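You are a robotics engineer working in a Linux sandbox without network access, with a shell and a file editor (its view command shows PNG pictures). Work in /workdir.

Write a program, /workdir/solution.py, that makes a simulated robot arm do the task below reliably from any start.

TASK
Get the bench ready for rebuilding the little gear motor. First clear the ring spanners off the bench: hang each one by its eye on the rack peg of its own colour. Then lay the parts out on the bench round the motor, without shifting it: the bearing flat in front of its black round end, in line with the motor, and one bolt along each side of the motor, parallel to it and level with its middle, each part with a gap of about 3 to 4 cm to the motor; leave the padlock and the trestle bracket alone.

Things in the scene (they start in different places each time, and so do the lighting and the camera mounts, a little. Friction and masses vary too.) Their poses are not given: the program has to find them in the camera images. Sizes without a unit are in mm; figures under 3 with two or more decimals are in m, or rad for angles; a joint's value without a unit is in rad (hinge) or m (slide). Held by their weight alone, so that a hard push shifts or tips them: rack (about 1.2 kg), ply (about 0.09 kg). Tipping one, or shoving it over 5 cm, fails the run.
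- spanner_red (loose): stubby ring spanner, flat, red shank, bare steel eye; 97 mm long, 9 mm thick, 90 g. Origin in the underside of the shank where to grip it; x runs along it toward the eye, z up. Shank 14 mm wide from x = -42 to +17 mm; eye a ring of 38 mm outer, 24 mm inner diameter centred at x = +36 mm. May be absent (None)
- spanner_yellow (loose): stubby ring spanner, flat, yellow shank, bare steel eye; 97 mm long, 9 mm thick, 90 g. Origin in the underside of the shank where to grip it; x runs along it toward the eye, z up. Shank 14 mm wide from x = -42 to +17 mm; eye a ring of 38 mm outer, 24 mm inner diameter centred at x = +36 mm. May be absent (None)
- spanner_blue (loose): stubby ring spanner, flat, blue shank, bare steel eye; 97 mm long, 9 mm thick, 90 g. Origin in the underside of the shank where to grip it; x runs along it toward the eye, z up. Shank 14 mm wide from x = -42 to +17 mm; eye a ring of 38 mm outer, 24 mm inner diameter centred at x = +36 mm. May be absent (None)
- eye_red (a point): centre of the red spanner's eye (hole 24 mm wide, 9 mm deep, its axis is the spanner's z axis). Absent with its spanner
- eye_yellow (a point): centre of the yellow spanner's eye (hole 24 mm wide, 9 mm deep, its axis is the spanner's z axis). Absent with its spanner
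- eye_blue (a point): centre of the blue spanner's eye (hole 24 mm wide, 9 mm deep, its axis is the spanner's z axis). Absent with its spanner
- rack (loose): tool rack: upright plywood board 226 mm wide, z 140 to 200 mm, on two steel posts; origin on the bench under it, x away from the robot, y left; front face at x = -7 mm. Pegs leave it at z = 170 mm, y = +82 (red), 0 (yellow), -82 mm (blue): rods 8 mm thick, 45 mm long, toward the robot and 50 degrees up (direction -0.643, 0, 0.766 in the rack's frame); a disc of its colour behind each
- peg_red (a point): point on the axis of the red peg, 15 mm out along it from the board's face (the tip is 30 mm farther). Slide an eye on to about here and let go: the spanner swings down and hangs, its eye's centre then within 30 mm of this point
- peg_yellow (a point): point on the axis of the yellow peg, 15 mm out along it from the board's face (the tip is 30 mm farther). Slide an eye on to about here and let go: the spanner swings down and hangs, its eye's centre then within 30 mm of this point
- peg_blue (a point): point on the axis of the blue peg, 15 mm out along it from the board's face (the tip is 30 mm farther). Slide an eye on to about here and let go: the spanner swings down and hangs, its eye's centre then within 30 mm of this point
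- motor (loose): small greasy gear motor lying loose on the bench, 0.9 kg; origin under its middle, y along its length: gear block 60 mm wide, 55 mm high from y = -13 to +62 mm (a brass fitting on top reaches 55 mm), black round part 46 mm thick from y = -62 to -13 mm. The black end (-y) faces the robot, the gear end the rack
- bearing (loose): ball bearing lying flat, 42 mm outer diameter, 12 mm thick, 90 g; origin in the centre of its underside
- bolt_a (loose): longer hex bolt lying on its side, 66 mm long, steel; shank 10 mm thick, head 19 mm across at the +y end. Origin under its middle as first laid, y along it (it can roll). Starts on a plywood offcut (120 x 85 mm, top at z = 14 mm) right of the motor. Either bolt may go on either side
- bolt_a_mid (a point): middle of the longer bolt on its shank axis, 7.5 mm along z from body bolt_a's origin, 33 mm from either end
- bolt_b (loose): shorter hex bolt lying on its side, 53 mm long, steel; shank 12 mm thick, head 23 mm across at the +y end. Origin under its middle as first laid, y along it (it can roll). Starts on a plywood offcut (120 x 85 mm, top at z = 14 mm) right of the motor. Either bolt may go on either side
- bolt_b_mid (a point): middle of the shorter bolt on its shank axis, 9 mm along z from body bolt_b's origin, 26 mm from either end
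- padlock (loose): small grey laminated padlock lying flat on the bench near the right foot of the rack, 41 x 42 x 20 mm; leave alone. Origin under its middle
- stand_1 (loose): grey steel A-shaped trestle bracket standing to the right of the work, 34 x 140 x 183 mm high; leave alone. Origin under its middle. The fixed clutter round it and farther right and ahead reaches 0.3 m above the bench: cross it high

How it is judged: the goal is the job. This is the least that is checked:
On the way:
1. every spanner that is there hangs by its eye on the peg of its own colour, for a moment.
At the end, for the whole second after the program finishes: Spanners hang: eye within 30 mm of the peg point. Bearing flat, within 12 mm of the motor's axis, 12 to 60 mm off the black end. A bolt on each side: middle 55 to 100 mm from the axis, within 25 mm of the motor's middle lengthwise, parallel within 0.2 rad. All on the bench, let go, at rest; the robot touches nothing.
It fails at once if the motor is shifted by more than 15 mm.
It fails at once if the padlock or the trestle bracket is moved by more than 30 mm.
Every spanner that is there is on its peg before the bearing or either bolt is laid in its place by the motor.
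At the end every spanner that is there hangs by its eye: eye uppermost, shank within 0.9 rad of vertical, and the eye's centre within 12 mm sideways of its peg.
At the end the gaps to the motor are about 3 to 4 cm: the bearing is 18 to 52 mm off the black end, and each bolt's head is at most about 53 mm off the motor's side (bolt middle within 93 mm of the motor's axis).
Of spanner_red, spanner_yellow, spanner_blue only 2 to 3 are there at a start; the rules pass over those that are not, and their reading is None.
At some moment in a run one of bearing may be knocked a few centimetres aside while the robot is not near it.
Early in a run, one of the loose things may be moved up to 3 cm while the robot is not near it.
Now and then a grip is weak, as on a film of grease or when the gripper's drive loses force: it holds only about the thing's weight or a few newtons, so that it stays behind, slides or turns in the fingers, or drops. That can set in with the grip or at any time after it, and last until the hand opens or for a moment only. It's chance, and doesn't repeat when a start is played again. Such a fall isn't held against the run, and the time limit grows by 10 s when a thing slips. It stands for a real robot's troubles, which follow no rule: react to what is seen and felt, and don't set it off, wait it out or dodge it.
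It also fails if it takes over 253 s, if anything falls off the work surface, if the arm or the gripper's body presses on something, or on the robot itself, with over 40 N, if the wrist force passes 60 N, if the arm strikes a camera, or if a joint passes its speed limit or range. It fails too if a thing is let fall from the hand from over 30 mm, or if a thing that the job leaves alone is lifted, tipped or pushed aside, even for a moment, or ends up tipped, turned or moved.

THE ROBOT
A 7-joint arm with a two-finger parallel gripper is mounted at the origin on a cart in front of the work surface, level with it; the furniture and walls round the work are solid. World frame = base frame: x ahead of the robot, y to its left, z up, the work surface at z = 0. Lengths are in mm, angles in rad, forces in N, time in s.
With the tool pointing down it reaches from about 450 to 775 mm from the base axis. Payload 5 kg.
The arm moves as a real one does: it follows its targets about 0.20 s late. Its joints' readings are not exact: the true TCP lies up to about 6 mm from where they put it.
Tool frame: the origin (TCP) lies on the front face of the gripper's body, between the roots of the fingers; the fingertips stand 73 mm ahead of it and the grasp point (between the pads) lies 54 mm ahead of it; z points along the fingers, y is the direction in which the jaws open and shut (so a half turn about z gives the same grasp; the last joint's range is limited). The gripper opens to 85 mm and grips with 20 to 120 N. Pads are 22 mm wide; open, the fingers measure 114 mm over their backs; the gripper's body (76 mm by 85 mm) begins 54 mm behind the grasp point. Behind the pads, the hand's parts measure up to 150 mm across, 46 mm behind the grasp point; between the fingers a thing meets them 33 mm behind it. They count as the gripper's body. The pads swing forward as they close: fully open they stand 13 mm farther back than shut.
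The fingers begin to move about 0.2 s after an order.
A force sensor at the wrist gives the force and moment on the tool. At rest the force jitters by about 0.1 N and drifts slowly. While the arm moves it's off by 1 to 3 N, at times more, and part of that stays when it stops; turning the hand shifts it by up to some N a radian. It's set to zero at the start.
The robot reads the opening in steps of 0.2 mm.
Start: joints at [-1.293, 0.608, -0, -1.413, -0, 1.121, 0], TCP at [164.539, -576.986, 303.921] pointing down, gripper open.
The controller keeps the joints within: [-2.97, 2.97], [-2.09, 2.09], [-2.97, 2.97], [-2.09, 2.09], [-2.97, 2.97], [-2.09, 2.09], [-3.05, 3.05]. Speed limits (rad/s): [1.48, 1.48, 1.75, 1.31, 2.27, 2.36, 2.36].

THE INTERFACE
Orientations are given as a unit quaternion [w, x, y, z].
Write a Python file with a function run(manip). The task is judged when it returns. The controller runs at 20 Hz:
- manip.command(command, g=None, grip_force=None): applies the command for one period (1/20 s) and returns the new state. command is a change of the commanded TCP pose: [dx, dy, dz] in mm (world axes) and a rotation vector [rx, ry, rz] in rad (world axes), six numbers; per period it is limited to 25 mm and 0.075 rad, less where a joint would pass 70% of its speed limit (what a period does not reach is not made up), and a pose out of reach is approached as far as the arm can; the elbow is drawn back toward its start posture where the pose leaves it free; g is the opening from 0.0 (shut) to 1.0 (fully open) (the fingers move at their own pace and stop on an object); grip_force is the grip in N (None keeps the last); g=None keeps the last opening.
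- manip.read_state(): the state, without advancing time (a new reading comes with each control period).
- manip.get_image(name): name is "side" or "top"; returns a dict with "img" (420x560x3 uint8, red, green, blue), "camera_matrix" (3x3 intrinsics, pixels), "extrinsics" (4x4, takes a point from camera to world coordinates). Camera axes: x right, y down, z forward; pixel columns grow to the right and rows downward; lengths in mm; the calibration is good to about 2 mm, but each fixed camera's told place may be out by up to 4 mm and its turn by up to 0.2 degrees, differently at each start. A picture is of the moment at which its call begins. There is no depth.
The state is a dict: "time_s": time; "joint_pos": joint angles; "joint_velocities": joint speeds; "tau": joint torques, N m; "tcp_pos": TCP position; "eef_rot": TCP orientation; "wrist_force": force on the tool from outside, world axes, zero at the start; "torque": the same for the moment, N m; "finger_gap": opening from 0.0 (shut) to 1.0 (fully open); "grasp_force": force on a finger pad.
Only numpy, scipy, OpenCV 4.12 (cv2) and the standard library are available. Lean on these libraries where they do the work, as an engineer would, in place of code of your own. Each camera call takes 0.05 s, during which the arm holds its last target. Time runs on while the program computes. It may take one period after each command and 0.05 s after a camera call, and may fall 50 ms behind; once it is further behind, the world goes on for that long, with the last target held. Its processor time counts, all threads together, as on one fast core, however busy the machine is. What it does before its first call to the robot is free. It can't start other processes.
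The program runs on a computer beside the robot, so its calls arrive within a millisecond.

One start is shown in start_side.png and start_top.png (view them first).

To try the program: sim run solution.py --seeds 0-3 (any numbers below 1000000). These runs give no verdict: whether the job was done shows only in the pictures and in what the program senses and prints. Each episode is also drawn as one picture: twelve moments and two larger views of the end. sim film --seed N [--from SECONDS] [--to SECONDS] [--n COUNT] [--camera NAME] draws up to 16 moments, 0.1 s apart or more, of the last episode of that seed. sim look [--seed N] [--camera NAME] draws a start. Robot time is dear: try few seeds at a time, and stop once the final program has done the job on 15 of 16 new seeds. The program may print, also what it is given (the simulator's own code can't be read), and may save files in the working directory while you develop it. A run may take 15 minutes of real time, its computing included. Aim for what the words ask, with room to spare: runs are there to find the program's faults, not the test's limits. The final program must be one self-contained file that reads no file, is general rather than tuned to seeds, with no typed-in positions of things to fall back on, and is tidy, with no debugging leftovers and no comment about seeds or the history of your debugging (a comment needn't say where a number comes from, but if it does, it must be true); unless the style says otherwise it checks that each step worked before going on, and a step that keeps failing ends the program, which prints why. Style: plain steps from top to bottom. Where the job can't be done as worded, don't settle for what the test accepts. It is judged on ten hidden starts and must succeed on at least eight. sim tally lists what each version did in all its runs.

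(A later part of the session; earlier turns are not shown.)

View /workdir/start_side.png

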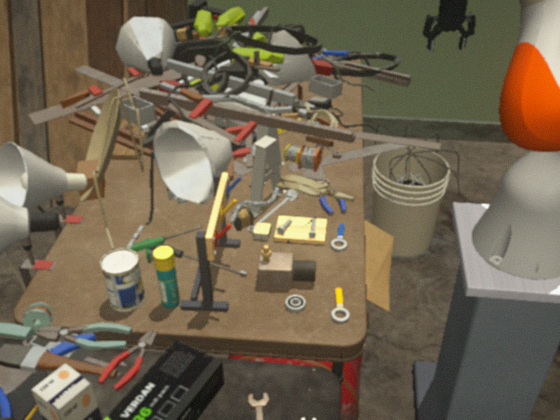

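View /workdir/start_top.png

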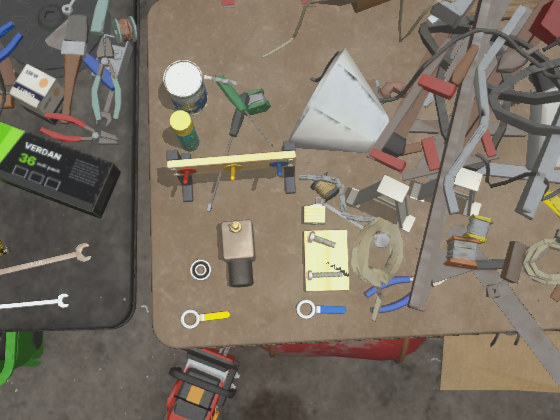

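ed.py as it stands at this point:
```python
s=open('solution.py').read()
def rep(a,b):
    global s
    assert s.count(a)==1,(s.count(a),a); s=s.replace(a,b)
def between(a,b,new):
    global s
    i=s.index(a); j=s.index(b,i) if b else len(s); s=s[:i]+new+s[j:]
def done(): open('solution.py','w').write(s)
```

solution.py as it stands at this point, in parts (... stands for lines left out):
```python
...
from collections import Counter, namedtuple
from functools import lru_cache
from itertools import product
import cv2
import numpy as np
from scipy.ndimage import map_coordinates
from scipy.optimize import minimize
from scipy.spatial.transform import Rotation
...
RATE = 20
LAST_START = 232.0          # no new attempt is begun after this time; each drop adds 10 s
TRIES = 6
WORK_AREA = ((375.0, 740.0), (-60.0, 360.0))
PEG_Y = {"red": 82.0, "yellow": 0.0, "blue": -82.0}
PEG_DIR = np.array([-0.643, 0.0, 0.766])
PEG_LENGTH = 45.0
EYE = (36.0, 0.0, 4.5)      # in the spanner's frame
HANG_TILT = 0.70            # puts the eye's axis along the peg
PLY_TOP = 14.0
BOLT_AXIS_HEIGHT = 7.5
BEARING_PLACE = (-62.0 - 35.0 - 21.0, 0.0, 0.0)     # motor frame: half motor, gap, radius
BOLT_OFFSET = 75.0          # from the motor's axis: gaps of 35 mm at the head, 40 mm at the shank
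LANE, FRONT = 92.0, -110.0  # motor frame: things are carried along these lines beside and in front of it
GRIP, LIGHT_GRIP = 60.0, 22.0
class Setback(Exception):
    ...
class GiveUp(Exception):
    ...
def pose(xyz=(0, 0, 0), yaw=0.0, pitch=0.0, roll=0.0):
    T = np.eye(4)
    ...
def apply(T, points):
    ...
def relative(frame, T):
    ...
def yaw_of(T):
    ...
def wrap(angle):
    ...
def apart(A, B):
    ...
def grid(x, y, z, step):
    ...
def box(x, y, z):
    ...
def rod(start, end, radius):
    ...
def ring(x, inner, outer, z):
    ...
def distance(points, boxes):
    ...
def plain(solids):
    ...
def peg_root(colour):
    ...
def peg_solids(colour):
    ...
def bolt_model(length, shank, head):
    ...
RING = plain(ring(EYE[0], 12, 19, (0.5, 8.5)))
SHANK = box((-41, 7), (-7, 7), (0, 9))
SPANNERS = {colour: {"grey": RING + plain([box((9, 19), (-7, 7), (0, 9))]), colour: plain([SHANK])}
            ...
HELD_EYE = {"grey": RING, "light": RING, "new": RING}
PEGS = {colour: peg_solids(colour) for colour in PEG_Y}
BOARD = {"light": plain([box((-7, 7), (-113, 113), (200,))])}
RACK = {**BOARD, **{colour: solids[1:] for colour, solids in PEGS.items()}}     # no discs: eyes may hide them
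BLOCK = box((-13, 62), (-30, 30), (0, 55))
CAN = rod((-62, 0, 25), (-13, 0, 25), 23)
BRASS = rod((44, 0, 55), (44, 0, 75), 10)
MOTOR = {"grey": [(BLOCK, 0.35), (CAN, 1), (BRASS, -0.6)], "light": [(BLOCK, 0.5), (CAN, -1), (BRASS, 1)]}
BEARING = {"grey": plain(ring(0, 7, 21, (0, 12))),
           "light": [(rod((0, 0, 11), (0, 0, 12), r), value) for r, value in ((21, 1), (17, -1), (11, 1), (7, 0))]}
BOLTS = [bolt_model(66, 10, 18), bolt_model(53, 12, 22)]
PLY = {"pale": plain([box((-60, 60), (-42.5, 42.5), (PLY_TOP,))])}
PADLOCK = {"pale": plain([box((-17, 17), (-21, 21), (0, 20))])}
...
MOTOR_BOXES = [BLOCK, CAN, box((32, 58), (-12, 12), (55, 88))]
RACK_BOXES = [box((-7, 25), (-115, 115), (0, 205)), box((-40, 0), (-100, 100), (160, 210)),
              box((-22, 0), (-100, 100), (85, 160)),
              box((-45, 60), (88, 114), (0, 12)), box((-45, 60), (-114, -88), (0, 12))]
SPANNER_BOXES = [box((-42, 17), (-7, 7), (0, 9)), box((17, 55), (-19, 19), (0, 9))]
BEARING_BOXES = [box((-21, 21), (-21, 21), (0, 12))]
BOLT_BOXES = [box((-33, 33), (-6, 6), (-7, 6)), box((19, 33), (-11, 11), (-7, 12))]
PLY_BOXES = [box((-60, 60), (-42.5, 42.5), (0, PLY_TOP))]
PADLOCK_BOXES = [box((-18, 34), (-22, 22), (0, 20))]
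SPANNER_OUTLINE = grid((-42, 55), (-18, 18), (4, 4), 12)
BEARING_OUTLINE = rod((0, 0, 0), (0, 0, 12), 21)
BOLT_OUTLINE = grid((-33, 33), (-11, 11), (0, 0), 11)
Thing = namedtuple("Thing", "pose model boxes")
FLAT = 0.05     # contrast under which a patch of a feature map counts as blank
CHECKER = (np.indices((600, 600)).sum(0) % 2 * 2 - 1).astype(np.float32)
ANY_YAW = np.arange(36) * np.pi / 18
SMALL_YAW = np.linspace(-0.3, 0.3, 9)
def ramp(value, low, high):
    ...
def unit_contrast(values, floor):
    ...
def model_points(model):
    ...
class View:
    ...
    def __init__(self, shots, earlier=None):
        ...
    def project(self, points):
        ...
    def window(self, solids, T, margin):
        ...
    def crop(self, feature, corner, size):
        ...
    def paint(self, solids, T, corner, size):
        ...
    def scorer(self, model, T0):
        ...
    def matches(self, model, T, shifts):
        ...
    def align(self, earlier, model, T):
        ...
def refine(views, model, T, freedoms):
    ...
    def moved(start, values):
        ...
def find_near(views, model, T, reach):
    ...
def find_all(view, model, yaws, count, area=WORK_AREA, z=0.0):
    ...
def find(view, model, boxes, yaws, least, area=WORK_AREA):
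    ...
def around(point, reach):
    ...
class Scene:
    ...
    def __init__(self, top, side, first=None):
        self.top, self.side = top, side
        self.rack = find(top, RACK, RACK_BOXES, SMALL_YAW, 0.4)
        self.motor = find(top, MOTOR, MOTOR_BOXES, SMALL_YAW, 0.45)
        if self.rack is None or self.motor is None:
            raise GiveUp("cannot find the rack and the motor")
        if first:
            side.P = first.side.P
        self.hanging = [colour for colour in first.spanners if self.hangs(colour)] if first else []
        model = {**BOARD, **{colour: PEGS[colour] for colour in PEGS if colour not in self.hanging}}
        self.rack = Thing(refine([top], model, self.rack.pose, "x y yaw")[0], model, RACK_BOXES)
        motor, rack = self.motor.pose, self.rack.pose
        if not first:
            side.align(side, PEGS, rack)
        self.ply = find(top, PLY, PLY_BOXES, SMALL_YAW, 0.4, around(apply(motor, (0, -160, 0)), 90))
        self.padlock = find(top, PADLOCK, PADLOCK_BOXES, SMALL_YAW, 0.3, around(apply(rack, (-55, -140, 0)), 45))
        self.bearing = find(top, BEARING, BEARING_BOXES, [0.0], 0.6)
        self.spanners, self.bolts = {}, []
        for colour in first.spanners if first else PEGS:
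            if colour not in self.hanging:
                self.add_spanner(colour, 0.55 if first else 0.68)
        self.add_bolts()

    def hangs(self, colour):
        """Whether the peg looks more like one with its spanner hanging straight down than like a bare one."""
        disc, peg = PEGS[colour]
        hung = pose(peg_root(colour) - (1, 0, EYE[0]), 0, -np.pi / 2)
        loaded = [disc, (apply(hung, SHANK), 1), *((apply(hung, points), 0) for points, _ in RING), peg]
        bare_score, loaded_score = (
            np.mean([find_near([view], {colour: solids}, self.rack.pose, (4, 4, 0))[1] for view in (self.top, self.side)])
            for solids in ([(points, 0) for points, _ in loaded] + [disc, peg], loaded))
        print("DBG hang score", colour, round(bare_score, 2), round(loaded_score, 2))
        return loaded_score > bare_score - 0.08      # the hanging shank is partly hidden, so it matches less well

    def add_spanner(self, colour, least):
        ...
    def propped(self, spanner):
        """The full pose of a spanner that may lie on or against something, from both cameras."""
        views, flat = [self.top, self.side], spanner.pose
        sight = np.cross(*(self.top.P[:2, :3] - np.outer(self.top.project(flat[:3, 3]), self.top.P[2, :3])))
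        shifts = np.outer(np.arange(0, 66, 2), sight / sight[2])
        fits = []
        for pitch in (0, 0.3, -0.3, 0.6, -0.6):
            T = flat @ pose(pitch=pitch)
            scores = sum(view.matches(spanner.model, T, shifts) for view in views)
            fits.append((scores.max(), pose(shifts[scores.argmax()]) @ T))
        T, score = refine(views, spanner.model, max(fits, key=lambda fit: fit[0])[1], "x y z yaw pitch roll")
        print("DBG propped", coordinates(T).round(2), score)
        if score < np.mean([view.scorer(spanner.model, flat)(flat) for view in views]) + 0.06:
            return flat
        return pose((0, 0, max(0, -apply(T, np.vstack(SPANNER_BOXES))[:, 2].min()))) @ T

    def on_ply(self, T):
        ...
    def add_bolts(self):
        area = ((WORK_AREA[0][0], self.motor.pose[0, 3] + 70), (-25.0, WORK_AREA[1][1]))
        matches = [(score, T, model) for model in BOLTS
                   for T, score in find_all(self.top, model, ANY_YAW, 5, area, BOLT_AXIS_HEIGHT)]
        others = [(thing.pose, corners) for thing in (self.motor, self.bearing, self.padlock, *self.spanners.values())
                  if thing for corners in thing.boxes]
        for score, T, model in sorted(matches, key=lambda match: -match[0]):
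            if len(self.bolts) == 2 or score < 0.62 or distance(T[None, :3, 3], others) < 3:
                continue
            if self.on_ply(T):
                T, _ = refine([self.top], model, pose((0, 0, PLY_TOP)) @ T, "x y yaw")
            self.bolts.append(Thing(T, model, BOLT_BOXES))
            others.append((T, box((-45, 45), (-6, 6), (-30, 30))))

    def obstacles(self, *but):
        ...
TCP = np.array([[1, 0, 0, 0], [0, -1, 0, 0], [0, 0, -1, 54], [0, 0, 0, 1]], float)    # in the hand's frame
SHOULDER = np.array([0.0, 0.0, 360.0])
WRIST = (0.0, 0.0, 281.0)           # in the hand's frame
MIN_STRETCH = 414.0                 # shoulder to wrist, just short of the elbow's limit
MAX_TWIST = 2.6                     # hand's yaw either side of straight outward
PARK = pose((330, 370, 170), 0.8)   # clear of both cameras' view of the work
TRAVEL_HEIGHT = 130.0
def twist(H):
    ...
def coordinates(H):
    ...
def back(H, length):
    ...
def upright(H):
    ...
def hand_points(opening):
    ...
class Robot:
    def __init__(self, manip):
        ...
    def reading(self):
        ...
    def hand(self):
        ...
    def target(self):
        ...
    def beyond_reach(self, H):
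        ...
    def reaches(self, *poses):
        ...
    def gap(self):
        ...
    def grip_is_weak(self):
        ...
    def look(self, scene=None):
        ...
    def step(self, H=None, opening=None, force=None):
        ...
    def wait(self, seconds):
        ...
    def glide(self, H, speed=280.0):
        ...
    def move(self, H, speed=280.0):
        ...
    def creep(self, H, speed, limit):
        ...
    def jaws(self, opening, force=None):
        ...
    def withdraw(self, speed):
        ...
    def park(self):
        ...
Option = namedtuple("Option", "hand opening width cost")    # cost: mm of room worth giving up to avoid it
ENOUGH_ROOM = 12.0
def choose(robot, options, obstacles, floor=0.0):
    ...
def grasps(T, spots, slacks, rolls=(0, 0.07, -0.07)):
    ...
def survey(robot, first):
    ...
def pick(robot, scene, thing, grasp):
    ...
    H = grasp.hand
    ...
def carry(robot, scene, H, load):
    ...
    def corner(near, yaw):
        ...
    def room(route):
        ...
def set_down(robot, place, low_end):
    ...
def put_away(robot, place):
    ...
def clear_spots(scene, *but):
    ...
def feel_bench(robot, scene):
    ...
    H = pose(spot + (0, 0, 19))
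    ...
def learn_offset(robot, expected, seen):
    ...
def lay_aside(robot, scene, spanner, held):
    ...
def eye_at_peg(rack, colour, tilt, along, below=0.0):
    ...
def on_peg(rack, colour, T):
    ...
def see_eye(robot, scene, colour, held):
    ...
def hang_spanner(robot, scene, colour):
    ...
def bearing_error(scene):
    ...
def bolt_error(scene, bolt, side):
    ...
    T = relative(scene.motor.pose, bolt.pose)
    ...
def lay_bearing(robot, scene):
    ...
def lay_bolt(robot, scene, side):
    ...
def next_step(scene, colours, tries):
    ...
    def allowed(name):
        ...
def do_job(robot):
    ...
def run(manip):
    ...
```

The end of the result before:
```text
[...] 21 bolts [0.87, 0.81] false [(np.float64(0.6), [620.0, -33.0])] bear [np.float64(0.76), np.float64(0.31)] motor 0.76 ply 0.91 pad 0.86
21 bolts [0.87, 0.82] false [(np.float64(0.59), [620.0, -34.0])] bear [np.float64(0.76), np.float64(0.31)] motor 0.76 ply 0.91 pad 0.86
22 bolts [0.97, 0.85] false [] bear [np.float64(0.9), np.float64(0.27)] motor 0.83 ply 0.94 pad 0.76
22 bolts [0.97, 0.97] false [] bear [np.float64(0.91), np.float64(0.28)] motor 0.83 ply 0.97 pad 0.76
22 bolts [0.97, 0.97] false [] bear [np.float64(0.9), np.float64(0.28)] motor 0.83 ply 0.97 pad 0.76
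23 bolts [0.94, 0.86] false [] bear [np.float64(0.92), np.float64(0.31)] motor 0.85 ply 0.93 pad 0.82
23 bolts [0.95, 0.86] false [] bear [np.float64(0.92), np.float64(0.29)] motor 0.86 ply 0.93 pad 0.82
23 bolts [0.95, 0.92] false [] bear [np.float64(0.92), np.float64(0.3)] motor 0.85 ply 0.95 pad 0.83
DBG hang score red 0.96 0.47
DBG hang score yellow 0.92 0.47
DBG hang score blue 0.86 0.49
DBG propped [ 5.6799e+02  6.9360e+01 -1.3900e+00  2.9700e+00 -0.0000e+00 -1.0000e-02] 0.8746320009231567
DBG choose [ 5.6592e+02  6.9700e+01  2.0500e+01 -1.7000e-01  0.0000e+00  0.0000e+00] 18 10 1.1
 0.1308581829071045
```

```bash
cd /workdir; python3 - <<'E'
from ed import *
import ed
rep('self.motor.pose[0, 3] + 70), (-25.0','self.motor.pose[0, 3] + 52), (-25.0')
rep('score < 0.62 or','score < 0.67 or')
rep('BEARING_BOXES, [0.0], 0.6)','BEARING_BOXES, [0.0], 0.5)')
open('debug_version.py','w').write(ed.s)
ed.s=''.join(l for l in ed.s.splitlines(True) if 'print("DBG' not in l)
done()
E
sed -n 1,45p solution.py; echo ...; sed -n 108,170p solution.py; echo ...; sed -n 310,600p solution.py
```

```bash
cd /workdir; sed -n 600,1000p solution.py
```

```text
"""Hang the ring spanners on their pegs, then lay the bearing and bolts out round the motor.

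Things are found by painting simple 3-D models of them into the camera pictures and moving the
models until they match.  Poses are 4x4 transforms in the top camera's idea of the world, in mm.
The hand's frame has its origin at the grasp point, z back along the fingers, y across the jaws.
"""
from collections import Counter, namedtuple
from functools import lru_cache
from itertools import product

import cv2
import numpy as np
from scipy.ndimage import map_coordinates
from scipy.optimize import minimize
from scipy.spatial.transform import Rotation

cv2.setNumThreads(1)

RATE = 20
LAST_START = 232.0          # no new attempt is begun after this time; each drop adds 10 s
TRIES = 6
WORK_AREA = ((375.0, 740.0), (-60.0, 360.0))
PEG_Y = {"red": 82.0, "yellow": 0.0, "blue": -82.0}
PEG_DIR = np.array([-0.643, 0.0, 0.766])
PEG_LENGTH = 45.0
EYE = (36.0, 0.0, 4.5)      # in the spanner's frame
HANG_TILT = 0.70            # puts the eye's axis along the peg
PLY_TOP = 14.0
BOLT_AXIS_HEIGHT = 7.5
BEARING_PLACE = (-62.0 - 35.0 - 21.0, 0.0, 0.0)     # motor frame: half motor, gap, radius
BOLT_OFFSET = 75.0          # from the motor's axis: gaps of 35 mm at the head, 40 mm at the shank
LANE, FRONT = 92.0, -110.0  # motor frame: things are carried along these lines beside and in front of it
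GRIP, LIGHT_GRIP = 60.0, 22.0


class Setback(Exception):
    """An attempt went wrong; another look and another try may put it right."""


class GiveUp(Exception):
    """The job cannot go on."""


# ---------------------------------------------------------------- geometry

...
# ---------------------------------------------------------------- models
# A model gives, for each feature map, the convex solids to paint and the value to paint them with.
# In every model x runs lengthwise: toward the eye, the bolt's head or the motor's gear end.

def plain(solids):
    return [(points, 1) for points in solids]


def peg_root(colour):
    return np.array([-7.0, PEG_Y[colour], 170.0])


def peg_solids(colour):
    root = peg_root(colour)
    return plain([rod(root, root - (1, 0, 0), 16), rod(root, root + PEG_LENGTH * PEG_DIR, 4)])


def bolt_model(length, shank, head):
    end = length / 2
    return {"steel": plain([rod((-end, 0, 0), (end, 0, 0), shank / 2), rod((end - 7.5, 0, 0), (end, 0, 0), head / 2)])}


RING = plain(ring(EYE[0], 12, 19, (0.5, 8.5)))
SHANK = box((-41, 7), (-7, 7), (0, 9))
SPANNERS = {colour: {"grey": RING + plain([box((9, 19), (-7, 7), (0, 9))]), colour: plain([SHANK])}
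            for colour in PEG_Y}
HELD_EYE = {"grey": RING, "light": RING, "new": RING}
PEGS = {colour: peg_solids(colour) for colour in PEG_Y}
BOARD = {"light": plain([box((-7, 7), (-113, 113), (200,))])}
RACK = {**BOARD, **{colour: solids[1:] for colour, solids in PEGS.items()}}     # no discs: eyes may hide them
BLOCK = box((-13, 62), (-30, 30), (0, 55))
CAN = rod((-62, 0, 25), (-13, 0, 25), 23)
BRASS = rod((44, 0, 55), (44, 0, 75), 10)
MOTOR = {"grey": [(BLOCK, 0.35), (CAN, 1), (BRASS, -0.6)], "light": [(BLOCK, 0.5), (CAN, -1), (BRASS, 1)]}
BEARING = {"grey": plain(ring(0, 7, 21, (0, 12))),
           "light": [(rod((0, 0, 11), (0, 0, 12), r), value) for r, value in ((21, 1), (17, -1), (11, 1), (7, 0))]}
BOLTS = [bolt_model(66, 10, 18), bolt_model(53, 12, 22)]
PLY = {"pale": plain([box((-60, 60), (-42.5, 42.5), (PLY_TOP,))])}
PADLOCK = {"pale": plain([box((-17, 17), (-21, 21), (0, 20))])}

# Boxes that the hand must stay out of, in each thing's own frame.
MOTOR_BOXES = [BLOCK, CAN, box((32, 58), (-12, 12), (55, 88))]
RACK_BOXES = [box((-7, 25), (-115, 115), (0, 205)), box((-40, 0), (-100, 100), (160, 210)),
              box((-22, 0), (-100, 100), (85, 160)),
              box((-45, 60), (88, 114), (0, 12)), box((-45, 60), (-114, -88), (0, 12))]
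SPANNER_BOXES = [box((-42, 17), (-7, 7), (0, 9)), box((17, 55), (-19, 19), (0, 9))]
BEARING_BOXES = [box((-21, 21), (-21, 21), (0, 12))]
BOLT_BOXES = [box((-33, 33), (-6, 6), (-7, 6)), box((19, 33), (-11, 11), (-7, 12))]
PLY_BOXES = [box((-60, 60), (-42.5, 42.5), (0, PLY_TOP))]
PADLOCK_BOXES = [box((-18, 34), (-22, 22), (0, 20))]

SPANNER_OUTLINE = grid((-42, 55), (-18, 18), (4, 4), 12)
BEARING_OUTLINE = rod((0, 0, 0), (0, 0, 12), 21)
BOLT_OUTLINE = grid((-33, 33), (-11, 11), (0, 0), 11)

Thing = namedtuple("Thing", "pose model boxes")


# ---------------------------------------------------------------- vision

FLAT = 0.05     # contrast under which a patch of a feature map counts as blank
CHECKER = (np.indices((600, 600)).sum(0) % 2 * 2 - 1).astype(np.float32)
ANY_YAW = np.arange(36) * np.pi / 18
...

def around(point, reach):
    return [(value - reach, value + reach) for value in point[:2]]


class Scene:
    """Everything on the bench, as seen with the arm out of the way.

    The first scene of a run, with all pegs bare, settles which spanners there are and aligns the side camera.
    """

    def __init__(self, top, side, first=None):
        self.top, self.side = top, side
        self.rack = find(top, RACK, RACK_BOXES, SMALL_YAW, 0.4)
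        self.motor = find(top, MOTOR, MOTOR_BOXES, SMALL_YAW, 0.45)
        if self.rack is None or self.motor is None:
            raise GiveUp("cannot find the rack and the motor")
        if first:
            side.P = first.side.P
        self.hanging = [colour for colour in first.spanners if self.hangs(colour)] if first else []
        model = {**BOARD, **{colour: PEGS[colour] for colour in PEGS if colour not in self.hanging}}
        self.rack = Thing(refine([top], model, self.rack.pose, "x y yaw")[0], model, RACK_BOXES)
        motor, rack = self.motor.pose, self.rack.pose
        if not first:
            side.align(side, PEGS, rack)
        self.ply = find(top, PLY, PLY_BOXES, SMALL_YAW, 0.4, around(apply(motor, (0, -160, 0)), 90))
        self.padlock = find(top, PADLOCK, PADLOCK_BOXES, SMALL_YAW, 0.3, around(apply(rack, (-55, -140, 0)), 45))
        self.bearing = find(top, BEARING, BEARING_BOXES, [0.0], 0.5)
        self.spanners, self.bolts = {}, []
        for colour in first.spanners if first else PEGS:
            if colour not in self.hanging:
                self.add_spanner(colour, 0.55 if first else 0.68)
        self.add_bolts()

    def hangs(self, colour):
        """Whether the peg looks more like one with its spanner hanging straight down than like a bare one."""
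        disc, peg = PEGS[colour]
        hung = pose(peg_root(colour) - (1, 0, EYE[0]), 0, -np.pi / 2)
        loaded = [disc, (apply(hung, SHANK), 1), *((apply(hung, points), 0) for points, _ in RING), peg]
        bare_score, loaded_score = (
            np.mean([find_near([view], {colour: solids}, self.rack.pose, (4, 4, 0))[1] for view in (self.top, self.side)])
            for solids in ([(points, 0) for points, _ in loaded] + [disc, peg], loaded))
        return loaded_score > bare_score - 0.08      # the hanging shank is partly hidden, so it matches less well

    def add_spanner(self, colour, least):
        spanner = find(self.top, SPANNERS[colour], SPANNER_BOXES, ANY_YAW, least)
        if spanner is None:
            return
        if distance(apply(spanner.pose, SPANNER_OUTLINE), self.obstacles()) == 0:
            spanner = spanner._replace(pose=self.propped(spanner))
        self.spanners[colour] = spanner

    def propped(self, spanner):
        """The full pose of a spanner that may lie on or against something, from both cameras."""
        views, flat = [self.top, self.side], spanner.pose
        sight = np.cross(*(self.top.P[:2, :3] - np.outer(self.top.project(flat[:3, 3]), self.top.P[2, :3])))
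        shifts = np.outer(np.arange(0, 66, 2), sight / sight[2])
        fits = []
        for pitch in (0, 0.3, -0.3, 0.6, -0.6):
            T = flat @ pose(pitch=pitch)
            scores = sum(view.matches(spanner.model, T, shifts) for view in views)
            fits.append((scores.max(), pose(shifts[scores.argmax()]) @ T))
        T, score = refine(views, spanner.model, max(fits, key=lambda fit: fit[0])[1], "x y z yaw pitch roll")
        if score < np.mean([view.scorer(spanner.model, flat)(flat) for view in views]) + 0.06:
            return flat
        return pose((0, 0, max(0, -apply(T, np.vstack(SPANNER_BOXES))[:, 2].min()))) @ T

    def on_ply(self, T):
        return self.ply is not None and np.all(np.abs(relative(self.ply.pose, T)[:2, 3]) < (60, 42.5))

    def add_bolts(self):
        area = ((WORK_AREA[0][0], self.motor.pose[0, 3] + 52), (-25.0, WORK_AREA[1][1]))
        matches = [(score, T, model) for model in BOLTS
                   for T, score in find_all(self.top, model, ANY_YAW, 5, area, BOLT_AXIS_HEIGHT)]
        others = [(thing.pose, corners) for thing in (self.motor, self.bearing, self.padlock, *self.spanners.values())
                  if thing for corners in thing.boxes]
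        for score, T, model in sorted(matches, key=lambda match: -match[0]):
            if len(self.bolts) == 2 or score < 0.67 or distance(T[None, :3, 3], others) < 3:
                continue
            if self.on_ply(T):
                T, _ = refine([self.top], model, pose((0, 0, PLY_TOP)) @ T, "x y yaw")
            self.bolts.append(Thing(T, model, BOLT_BOXES))
            others.append((T, box((-45, 45), (-6, 6), (-30, 30))))

    def obstacles(self, *but):
        things = [self.rack, self.motor, self.ply, self.padlock, self.bearing, *self.spanners.values(), *self.bolts]
        return [(thing.pose, corners) for thing in things
                if thing and not any(thing is other for other in but) for corners in thing.boxes]


# ---------------------------------------------------------------- the arm

TCP = np.array([[1, 0, 0, 0], [0, -1, 0, 0], [0, 0, -1, 54], [0, 0, 0, 1]], float)    # in the hand's frame
SHOULDER = np.array([0.0, 0.0, 360.0])
WRIST = (0.0, 0.0, 281.0)           # in the hand's frame
MIN_STRETCH = 414.0                 # shoulder to wrist, just short of the elbow's limit
MAX_TWIST = 2.6                     # hand's yaw either side of straight outward
PARK = pose((330, 370, 170), 0.8)   # clear of both cameras' view of the work
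TRAVEL_HEIGHT = 130.0


def twist(H):
    return wrap(yaw_of(H) - np.arctan2(H[1, 3], H[0, 3]))


def coordinates(H):
    """x, y, z, yaw, pitch, roll, with the yaw in the turn that the last joint can reach."""
    _, pitch, roll = Rotation.from_matrix(H[:3, :3]).as_euler("ZYX")
    return np.append(H[:3, 3], (np.arctan2(H[1, 3], H[0, 3]) + twist(H), pitch, roll))


def back(H, length):
    return H @ pose((0, 0, length))


def upright(H):
    """The travelling pose from which H is approached: hand straight down, above the parts, short of the rack."""
    x, y, z = back(H, 50)[:3, 3]
    return pose((min(x, 550.0), y, max(z, TRAVEL_HEIGHT)), yaw_of(H))


@lru_cache
def hand_points(opening):
    """Points on the outside of the hand and wrist at an opening of the jaws."""
    half = opening / 2
    tip = -19 + 57.5 - np.sqrt(57.5 ** 2 - (half - 5.5) ** 2)      # the pads draw back as they open
    outline = np.array([(half, tip), (half + 8, tip), (half + 8, tip + 18), (half + 15, tip + 24),
                        (half + 16, tip + 38), (half + 33, tip + 49), (65 + half / 5, 72), (60, 88)])
    edge = np.vstack([np.linspace(a, b, 4) for a, b in zip(outline, outline[1:])])
    fingers = [(x * (11 if z < 15 else 19), side * y, z) for y, z in edge for side in (-1, 1) for x in (-1, 0, 1)]
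    body = [rod((0, 0, z), (0, 0, z + 15), radius)
            for z, radius in ((54, 42), (84, 43), (114, 43), (144, 52), (174, 60), (204, 70), (240, 85))]
    return np.vstack([fingers, *body])


class Robot:
    def __init__(self, manip):
        self.manip = manip
        self.state = manip.read_state()
        self.offset = np.zeros(3)       # camera's position minus the robot's own reading
        self.held_gap = None            # the gap at which the jaws closed on what they hold
        self.slid = False               # whether that thing has been felt to move in the fingers
        self.last_grasp = None
        self.drops = 0
        self.sent = self.reading()      # the TCP pose last commanded

    def reading(self):
        T = pose(self.state["tcp_pos"])
        T[:3, :3] = Rotation.from_quat(np.roll(self.state["eef_rot"], -1)).as_matrix()
        return T

    def hand(self):
        return pose(self.offset) @ self.reading() @ np.linalg.inv(TCP)

    def target(self):
        return pose(self.offset) @ self.sent @ np.linalg.inv(TCP)

    def beyond_reach(self, H):
        """The shift away from the shoulder that H needs for the elbow to stay within its limit."""
        arm = apply(H, WRIST) - self.offset - SHOULDER
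        return arm * max(MIN_STRETCH / np.linalg.norm(arm) - 1, 0)

    def reaches(self, *poses):
        return not any(self.beyond_reach(H).any() or abs(twist(H)) > MAX_TWIST for H in poses)

    def gap(self):
        return 85 * self.state["finger_gap"]

    def grip_is_weak(self):
        return self.state["grasp_force"] < GRIP / 5

    def look(self, scene=None):
        """Views from the top and the noisier side camera; they also map what is new since the scene, if given."""
        top, side = [self.manip.get_image("top")], [self.manip.get_image("side") for _ in range(3)]
        return View(top, scene and scene.top), View(side, scene and scene.side)

    def step(self, H=None, opening=None, force=None):
        """One control period, aiming the hand at H."""
        T = self.sent if H is None else pose(-self.offset) @ H @ TCP
        turn = Rotation.from_matrix(T[:3, :3] @ self.sent[:3, :3].T).as_rotvec()
        self.state = self.manip.command(np.append(T[:3, 3] - self.sent[:3, 3], turn),
                                        g=None if opening is None else opening / 85, grip_force=force)
        self.sent = T
        if self.held_gap is not None:
            self.slid |= abs(self.gap() - self.held_gap) > 1
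            if self.gap() < 3:
                self.held_gap = None
                self.drops += 1
                raise Setback("it slipped out of the fingers")

    def wait(self, seconds):
        for _ in range(round(seconds * RATE)):
            self.step()

    def glide(self, H, speed=280.0):
        """Send a smooth move to H, without waiting for the arm to catch up."""
        start, end = coordinates(self.target()), coordinates(H)
        time = max(np.linalg.norm((end - start)[:3]) / speed, np.linalg.norm((end - start)[3:]) / 0.8)
        count = int(max(1.4 * time, 0.8 * np.sqrt(time)) * RATE) + 1
        for u in np.arange(1, count + 1) / count:
            at = start + (end - start) * (3 * u ** 2 - 2 * u ** 3)
            way = pose(at[:3], *at[3:])
            self.step(pose(self.beyond_reach(way)) @ way)

    def move(self, H, speed=280.0):
        """Go to H and come to rest there, making up what the controller's speed limit cut off."""
        for _ in range(3):
            self.glide(H, speed)
            self.wait(0.25)
            for _ in range(RATE):
                before = self.reading()
                self.step()
                if np.abs(self.reading() - before)[:3, 3].max() < 0.2:
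                    break
            miss = relative(self.sent, self.reading())
            if np.linalg.norm(miss[:3, 3]) < 1.0 and Rotation.from_matrix(miss[:3, :3]).magnitude() < 0.01:
                return
            self.sent = self.reading()
        raise Setback("the arm does not get to where it is sent")

    def creep(self, H, speed, limit):
        """Slide slowly to H.  On meeting more than the limit in force, ease off and return where that was."""
        start, baseline = self.target(), self.state["wrist_force"]
        way = H[:3, 3] - start[:3, 3]
        count = int(np.linalg.norm(way) / speed * RATE) + 1
        for i in range(1, count + 5):
            self.step(pose(way * min(i / count, 1)) @ start)
            if np.linalg.norm(self.state["wrist_force"] - baseline) > limit:
                contact, away = self.hand(), -way / np.linalg.norm(way)
                self.step(pose(6 * away) @ contact)
                self.step(pose(away) @ contact)
                self.wait(0.3)
                return contact
        return None

    def jaws(self, opening, force=None):
        """Open or shut the jaws and wait until they stop."""
        self.held_gap = None
        self.step(opening=opening, force=force)
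        self.wait(0.3)
        for _ in range(2 * RATE):
            before = self.gap()
            self.wait(0.1)
            if abs(self.gap() - before) < 0.5:
                break

    def withdraw(self, speed):
        """Back straight out and stand the hand up at travelling height."""
        H = self.target()
        self.glide(back(H, 50), 150)
        self.glide(upright(H), speed)

    def park(self):
        if apart(self.target(), PARK) > 1:
            self.withdraw(280)
        self.move(PARK, 350)


# ---------------------------------------------------------------- handling

Option = namedtuple("Option", "hand opening width cost")    # cost: mm of room worth giving up to avoid it
ENOUGH_ROOM = 12.0


def choose(robot, options, obstacles, floor=0.0):
    """The reachable option with most room for the hand on its way in, less its cost."""
    best, most = None, -np.inf
    for option in sorted(options, key=lambda option: option.cost):
        slack = min(ENOUGH_ROOM, (option.opening - option.width) / 2)
        if slack - option.cost <= most:
            continue
        points = apply(option.hand, hand_points(option.opening))
        lift = np.array([0, 0, max(0, floor + 1.2 - points[:, 2].min())])
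        H = pose(lift) @ option.hand
        if lift[2] > 5 or not robot.reaches(H, back(H, 50)):
            continue
        swept = np.vstack([points + lift + length * H[:3, 2] for length in (0, 20, 50)])
        room = min(slack, distance(swept, obstacles))
        if room > 0.7 and room - option.cost > most:
            best, most = option._replace(hand=H), room - option.cost
    if best is None:
        raise Setback("there is no room for the hand")
    return best


def grasps(T, spots, slacks, rolls=(0, 0.07, -0.07)):
    """Ways to grip a thing at spots given as (fingertip place, yaw, width, cost).

    The hand may lean far about the line of its jaws, but little the other way, which raises one finger.
    """
    options = []
```

```text
    options = []
    for pitch, roll in product((0, 0.3, -0.3, 0.55, -0.55, 0.75, -0.75), rolls):
        lean = pose(pitch=pitch, roll=roll) @ pose((0, 0, 19))
        for place, yaw, width, cost in spots:
            H = T @ pose(np.add(place, (0, 0, 9 * abs(pitch))), yaw) @ lean
            cost += 6 * (pitch != 0) + 5 * abs(pitch) + 5 * (roll != 0) + 10 * abs(roll)
            if H[2, 2] > 0.7:
                options += [Option(H, width + 2 * slack, width, cost) for slack in slacks]
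    return options


def survey(robot, first):
    robot.park()
    return Scene(*robot.look(), first)


def pick(robot, scene, thing, grasp):
    """Grip a thing.  Returns its pose in the hand's frame."""
    H = grasp.hand
    robot.step(opening=grasp.opening)
    robot.glide(upright(H), 350)
    robot.move(back(H, 50))
    _, side = robot.look()
    plainly_seen = side.align(scene.side, thing.model, thing.pose) > 0.6
    now, score = find_near([side], thing.model, thing.pose, (16, 22, 0))
    if plainly_seen and apart(now, thing.pose) > 6:
        raise Setback("it has moved")
    robot.move(back(H, 14), 100)
    contact = robot.creep(H, 9, 5)
    if contact is not None and contact[2, 3] > H[2, 3] + 3:
        raise Setback("a finger came down on something")
    held = relative(robot.hand(), thing.pose)
    robot.jaws(0, LIGHT_GRIP)       # gently at first, while the thing settles between the pads
    robot.jaws(0, GRIP)
    gap = robot.gap()
    if not grasp.width - 6 < gap < grasp.width + 4 or robot.grip_is_weak():
        report = f"the jaws closed to {gap:.0f} mm with {robot.state['grasp_force']:.0f} N"
        robot.jaws(max(grasp.opening, gap + 6))
        raise Setback(report)
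    robot.held_gap, robot.slid, robot.last_grasp = gap, False, grasp
    return held


def carry(robot, scene, H, load):
    """Carry a load (points in the hand's frame) to H: low and round the motor if there is room, else high."""
    motor, start = scene.motor.pose, robot.target()
    obstacles = [(thing.pose, corners) for thing in (scene.motor, scene.rack, scene.padlock) if thing
                 for corners in thing.boxes]
    hand = hand_points(round(robot.gap()))

    def corner(near, yaw):
        side = np.sign(relative(motor, near)[1, 3])
        return pose(apply(motor, (FRONT, side * LANE, start[2, 3])), yaw)

    def room(route):
        stops = [coordinates(stop) for stop in (start, *route)]
        ways = [pose(at[:3], *at[3:]) for a, b in zip(stops, stops[1:]) for at in np.linspace(a, b, 16)]
        dangling = [apply(way, load) * (1, 1, 0) for way in ways]
        return distance(np.vstack(dangling + [apply(way, hand) for way in ways]), obstacles)

    near, far, turned = corner(start, yaw_of(start)), corner(H, yaw_of(start)), corner(H, yaw_of(H))
    low = ([H], [turned, H], [far, H], [far, turned, H], [near, far, H], [near, far, turned, H])
    enough = min(ENOUGH_ROOM, 0.8 * room([start]))
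    route = next((route for route in low if room(route) > enough), [upright(start), upright(H), H])
    for stop in route:
        robot.glide(stop, 200)


def set_down(robot, place, low_end):
    """Lower what is held to the bench, feeling the way over the last part, and let go.

    A thing that has turned in the fingers may reach down by low_end; the bench turns it level again.
    """
    slow, limit = (low_end, 10) if robot.slid else (9, 4)
    robot.move(pose((0, 0, slow)) @ place.hand, 100)
    robot.step(force=LIGHT_GRIP)
    robot.creep(place.hand, 8, limit)
    robot.jaws(place.opening)


def put_away(robot, place):
    """Take what is held from wherever the hand is to a place on the bench, passing high."""
    robot.withdraw(150)
    robot.glide(upright(place.hand), 200)
    set_down(robot, place, 55)


def clear_spots(scene, *but):
    """Places on the open bench in front of and beside the motor, the roomiest first."""
    obstacles = scene.obstacles(*but)
    spots = apply(scene.motor.pose, grid((-110, 10), (-120, 120), (0, 0), 20))
    return sorted(spots[spots[:, 0] > 440], key=lambda spot: -distance(spot[None], obstacles))


def feel_bench(robot, scene):
    """Touch the bench with the shut fingers to learn the error in the robot's height."""
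    spot = clear_spots(scene)[0]
    H = pose(spot + (0, 0, 19))
    robot.step(opening=0)
    robot.glide(upright(H), 350)
    robot.move(back(H, 8), 150)
    contact = robot.creep(back(H, -9), 3.5, 3)
    if contact is None:
        raise GiveUp("cannot feel the bench")
    robot.offset[2] += H[2, 3] - contact[2, 3]


def learn_offset(robot, expected, seen):
    """The jaws centre what they hold, so an eye seen off to one side shows an error between camera and robot."""
    across = robot.hand()[:3, 1] * (1, 1, 0)
    error = across @ (apply(seen, EYE) - apply(expected, EYE))
    robot.offset += np.clip(error, -10, 10) * across


def lay_aside(robot, scene, spanner, held):
    """Put a badly held spanner down on the open bench, to be picked up afresh."""
    obstacles, opening = scene.obstacles(spanner), round(robot.gap()) + 14
    options = []
    for spot, yaw in product(clear_spots(scene, spanner)[:25], np.arange(-3, 5) * np.pi / 4):
        outline = apply(pose(spot, yaw), SPANNER_OUTLINE)
        from_edges = min(outline[:, 0].min() - WORK_AREA[0][0], WORK_AREA[1][1] - outline[:, 1].max())
        room = min(distance(outline, obstacles), from_edges - 15, 25)
        if room > 8:
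            options.append(Option(pose(spot, yaw) @ np.linalg.inv(held), opening, 0, (25 - room) / 3 + abs(yaw - 0.8)))
    put_away(robot, choose(robot, options, obstacles))


def eye_at_peg(rack, colour, tilt, along, below=0.0):
    """The spanner's pose with its eye on the line of the peg, so far out along it and so far under it."""
    return rack @ pose(peg_root(colour) + along * PEG_DIR, 0, -tilt) @ pose(-np.add(EYE, (below, 0, 0)))


def on_peg(rack, colour, T):
    """Whether the peg passes through the eye of a spanner at pose T."""
    eye = apply(relative(rack, T), EYE) - peg_root(colour)
    along = eye @ PEG_DIR
    return along < PEG_LENGTH - 7 and np.linalg.norm(eye - along * PEG_DIR) < 12


def see_eye(robot, scene, colour, held):
    """The pose of the spanner in the tilted hand, from both cameras; None unless it and the rack are as expected."""
    top, side = robot.look(scene)
    side.align(scene.side, {colour: PEGS[colour]}, scene.rack.pose)
    expected = robot.hand() @ held
    seen, score = find_near([top, side], HELD_EYE, expected, (20, 14, 20))
    slid = relative(expected, seen)[:3, 3]
    rack, _ = find_near([top], scene.rack.model, scene.rack.pose, (34, 34, 0))
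    return seen if score > 0.38 and np.abs(slid).max() < 14 and apart(rack, scene.rack.pose) < 6 else None


def hang_spanner(robot, scene, colour):
    if colour not in scene.spanners:
        raise Setback("cannot see it")
    spanner, rack, motor = scene.spanners[colour], scene.rack.pose, scene.motor.pose

    # Grip the shank.  Any other hold serves only to move the spanner into the open.
    spots = [((x, 0, 1.5), yaw, 14, cost + extra) for x, cost in ((-4, 0), (2, 2), (-13, 3), (-28, 8), (-38, 10))
             for yaw, extra in ((0, 0), (np.pi, 8))]
    spots += [((EYE[0], 0, 1.5), yaw + flip, 38, 10) for yaw in (0, 0.6, -0.6) for flip in (0, np.pi)]
    grasp = choose(robot, grasps(spanner.pose, spots, (12, 8, 5, 3.5, 2)), scene.obstacles(spanner))
    held = pick(robot, scene, spanner, grasp)
    if held[0, 0] < np.cos(0.15) or not -5 < held[0, 3] < 17:
        lay_aside(robot, scene, spanner, held)
        raise Setback("it lay awkwardly and has been moved into the open")

    # Lift it, check the robot against the side camera, and put it back if the grip is weak.
    robot.move(back(grasp.hand, 30), 100)
    _, side = robot.look(scene)
    plainly_seen = side.align(scene.side, spanner.model, spanner.pose) > 0.6
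    expected = robot.hand() @ held
    seen, score = find_near([side], HELD_EYE, expected, (12, 14, 0))
    if robot.grip_is_weak():
        robot.slid = True
        set_down(robot, grasp, 30)
        raise Setback("the grip was weak")
    if plainly_seen and score > 0.55 and abs(np.sin(yaw_of(grasp.hand))) > 0.9:
        learn_offset(robot, expected, seen)

    # Carry it to beside the motor, then up to just beyond the peg's tip, and see where the eye really is.
    lane = LANE if relative(motor, rack @ pose(peg_root(colour)))[1, 3] > 30 else -LANE
    beside = pose(apply(motor, (-35, lane, 55)), yaw_of(rack))
    carry(robot, scene, beside, apply(held, SPANNER_OUTLINE))
    if robot.grip_is_weak():
        lay_aside(robot, scene, spanner, held)
        raise Setback("the grip was weak")
    robot.glide(pose((0, 0, 55)) @ beside, 200)
    for tilt in np.arange(HANG_TILT, 0.4, -0.04):
        ready = eye_at_peg(rack, colour, tilt, PEG_LENGTH + 24) @ np.linalg.inv(held)
        if robot.reaches(ready):
            break
    robot.move(ready, 200)
    seen = see_eye(robot, scene, colour, held)
    if seen is None:
        robot.slid = True
        lay_aside(robot, scene, spanner, held)
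        raise Setback("the eye or the peg was not where it should be")
    learn_offset(robot, robot.hand() @ held, seen)

    # Slide the eye down the peg, and let go once the peg is seen to be through it.
    for _ in range(2):
        now_held = relative(robot.hand(), seen)
        grip = np.linalg.inv(now_held)
        entry = eye_at_peg(rack, colour, tilt, PEG_LENGTH + 11) @ grip
        robot.move(entry, 60)
        robot.creep(eye_at_peg(rack, colour, tilt, 28, 3) @ grip, 18, 3)
        robot.wait(0.1)
        seen = see_eye(robot, scene, colour, now_held)
        threaded = seen is not None and on_peg(rack, colour, seen)
        if threaded:        # lower it until the eye all but rests on the peg
            robot.creep(eye_at_peg(rack, colour, tilt, 25, 6) @ relative(seen, robot.hand()), 10, 2.5)
        if threaded or robot.creep(back(entry, 12), 18, 3) is not None:     # caught on the way out: it is on
            robot.jaws(36)
            robot.wait(0.3)
            return
        seen = see_eye(robot, scene, colour, held)
        if seen is None:
            break
    robot.slid = True
    lay_aside(robot, scene, spanner, held)
    raise Setback("the eye did not go over the peg")


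def bearing_error(scene):
    """How far the bearing is from its place, in mm."""
    if scene.bearing is None:
        return np.inf
    return np.abs(relative(scene.motor.pose, scene.bearing.pose)[:2, 3] - BEARING_PLACE[:2]).max()


def bolt_error(scene, bolt, side):
    """How far a bolt is from the place on the left (1) or right (-1), scaled to mm sideways."""
    T = relative(scene.motor.pose, bolt.pose)
    return max(abs(T[1, 3] - side * BOLT_OFFSET), abs(T[0, 3]) / 2, 55 * abs(T[1, 0]))


def lay_bearing(robot, scene):
    bearing, motor = scene.bearing, scene.motor.pose
    if bearing is None:
        raise Setback("cannot see it")
    obstacles = scene.obstacles(bearing)
    level = pose(bearing.pose[:3, 3], yaw_of(motor))
    spots = [((0, 0, 0.5), yaw, 42, abs(yaw)) for yaw in np.arange(-4, 5) * np.pi / 8]
    grasp = choose(robot, grasps(level, spots, (11, 7, 4)), obstacles)
    grip = pose(yaw=-yaw_of(relative(level, grasp.hand))) @ relative(level, grasp.hand)
    place = choose(robot, [Option(motor @ pose(BEARING_PLACE, yaw) @ grip, 56, 0, abs(yaw))
                    for yaw in np.arange(-4, 5) * np.pi / 8], obstacles)
    held = pick(robot, scene, bearing, grasp)
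    robot.glide(back(grasp.hand, 25), 100)
    carry(robot, scene, back(place.hand, 25), apply(held, BEARING_OUTLINE))
    set_down(robot, place, 22)


def lay_bolt(robot, scene, side):
    spare = [bolt for bolt in scene.bolts if bolt_error(scene, bolt, -side) > 12]
    if not spare:
        raise Setback("cannot see a bolt for it")
    goal = scene.motor.pose @ pose((0, side * BOLT_OFFSET, BOLT_AXIS_HEIGHT))
    bolt = min(spare, key=lambda bolt: apart(bolt.pose, goal))
    floor = PLY_TOP if scene.on_ply(bolt.pose) else 0.0
    obstacles = scene.obstacles(bolt, scene.ply) if floor else scene.obstacles(bolt)
    spots = [((x, 0, 1.5 - BOLT_AXIS_HEIGHT), flip, 11, cost + 1 - np.cos(yaw_of(bolt.pose) + flip - 0.8))
             for x, cost in ((2, 0), (-10, 4)) for flip in (0, np.pi)]
    grasp = choose(robot, grasps(bolt.pose, spots, (11, 8, 5, 3.5), (0, 0.1, -0.1, 0.2, -0.2)), obstacles, floor)

    # The hand leans away from the motor, turning the bolt about its own axis, so that its knuckles clear the block.
    grip = relative(bolt.pose, grasp.hand)
    place = choose(robot, [Option(goal @ pose(roll=lean) @ pose(yaw=flip) @ grip, 21, -np.inf,
                           12 * abs(lean) + 1 - np.cos(flip + yaw_of(grip)))
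                    for flip in (0, np.pi) for lean in np.arange(-8, 9) * 0.05], scene.obstacles(bolt))
    held = pick(robot, scene, bolt, grasp)
    robot.glide(back(grasp.hand, 30), 100)
    carry(robot, scene, pose((0, 0, 40)) @ place.hand, apply(held, BOLT_OUTLINE))
    set_down(robot, place, 32)


# ---------------------------------------------------------------- the job

def next_step(scene, colours, tries):
    """The first step that is still to do, as (name, action, arguments); None when the job is done."""
    for colour in colours:
        if colour not in scene.hanging:
            return f"{colour} spanner", hang_spanner, (colour,)

    def allowed(name):
        return 5 + max(tries[name] - 1, 0)      # in mm; a little more for a part that has been laid again

    steps = [(name, lay_bolt, (side,)) for name, side in (("right bolt", -1), ("left bolt", 1))
             if all(bolt_error(scene, bolt, side) > allowed(name) for bolt in scene.bolts)]
    if bearing_error(scene) > allowed("bearing"):
        place = apply(scene.motor.pose, BEARING_OUTLINE + BEARING_PLACE)
        bolt_in_the_way = distance(place, [(bolt.pose, corners) for bolt in scene.bolts for corners in bolt.boxes]) < 6
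        steps.insert(len(steps) if bolt_in_the_way else 0, ("bearing", lay_bearing, ()))
    return steps[0] if steps else None


def do_job(robot):
    # Note which spanners there are.  The leftmost goes first: it has the most room round it.
    first = Scene(*robot.look())
    colours = sorted(first.spanners, key=lambda colour: -first.spanners[colour].pose[1, 3])
    if len(colours) < 2:
        raise GiveUp("cannot find the spanners")

    # Cross the clutter high and feel for the bench.
    start = robot.hand()
    robot.glide(pose((start[0, 3], start[1, 3] + 70, 360), yaw_of(start)))
    robot.glide(pose((420, -250, 360), -0.5), 400)
    robot.glide(pose((470, 100, 300)), 400)
    robot.move(PARK, 350)
    feel_bench(robot, survey(robot, first))

    # Look, do the first thing that is not yet right, and look again: spanners, bearing, bolts.
    tries = Counter()
    while step := next_step(scene := survey(robot, first), colours, tries):
        name, action, arguments = step
        if tries[name] == TRIES or robot.state["time_s"] > LAST_START + 10 * robot.drops:
            raise GiveUp(f"{name} is not in place after {tries[name]} tries and {robot.state['time_s']:.0f} s")
        tries[name] += 1
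        try:
            action(robot, scene, *arguments)
            outcome = "let go in its place"
        except Setback as setback:
            outcome = setback
            if robot.held_gap is not None:
                put_away(robot, robot.last_grasp)
        print(f"{robot.state['time_s']:5.1f} s  {name}: {outcome}")


def run(manip):
    robot = Robot(manip)
    try:
        do_job(robot)
        print("Done: the spanners hang and the parts are laid out.")
    except (GiveUp, Setback) as reason:
        print("Stopped:", reason)
```

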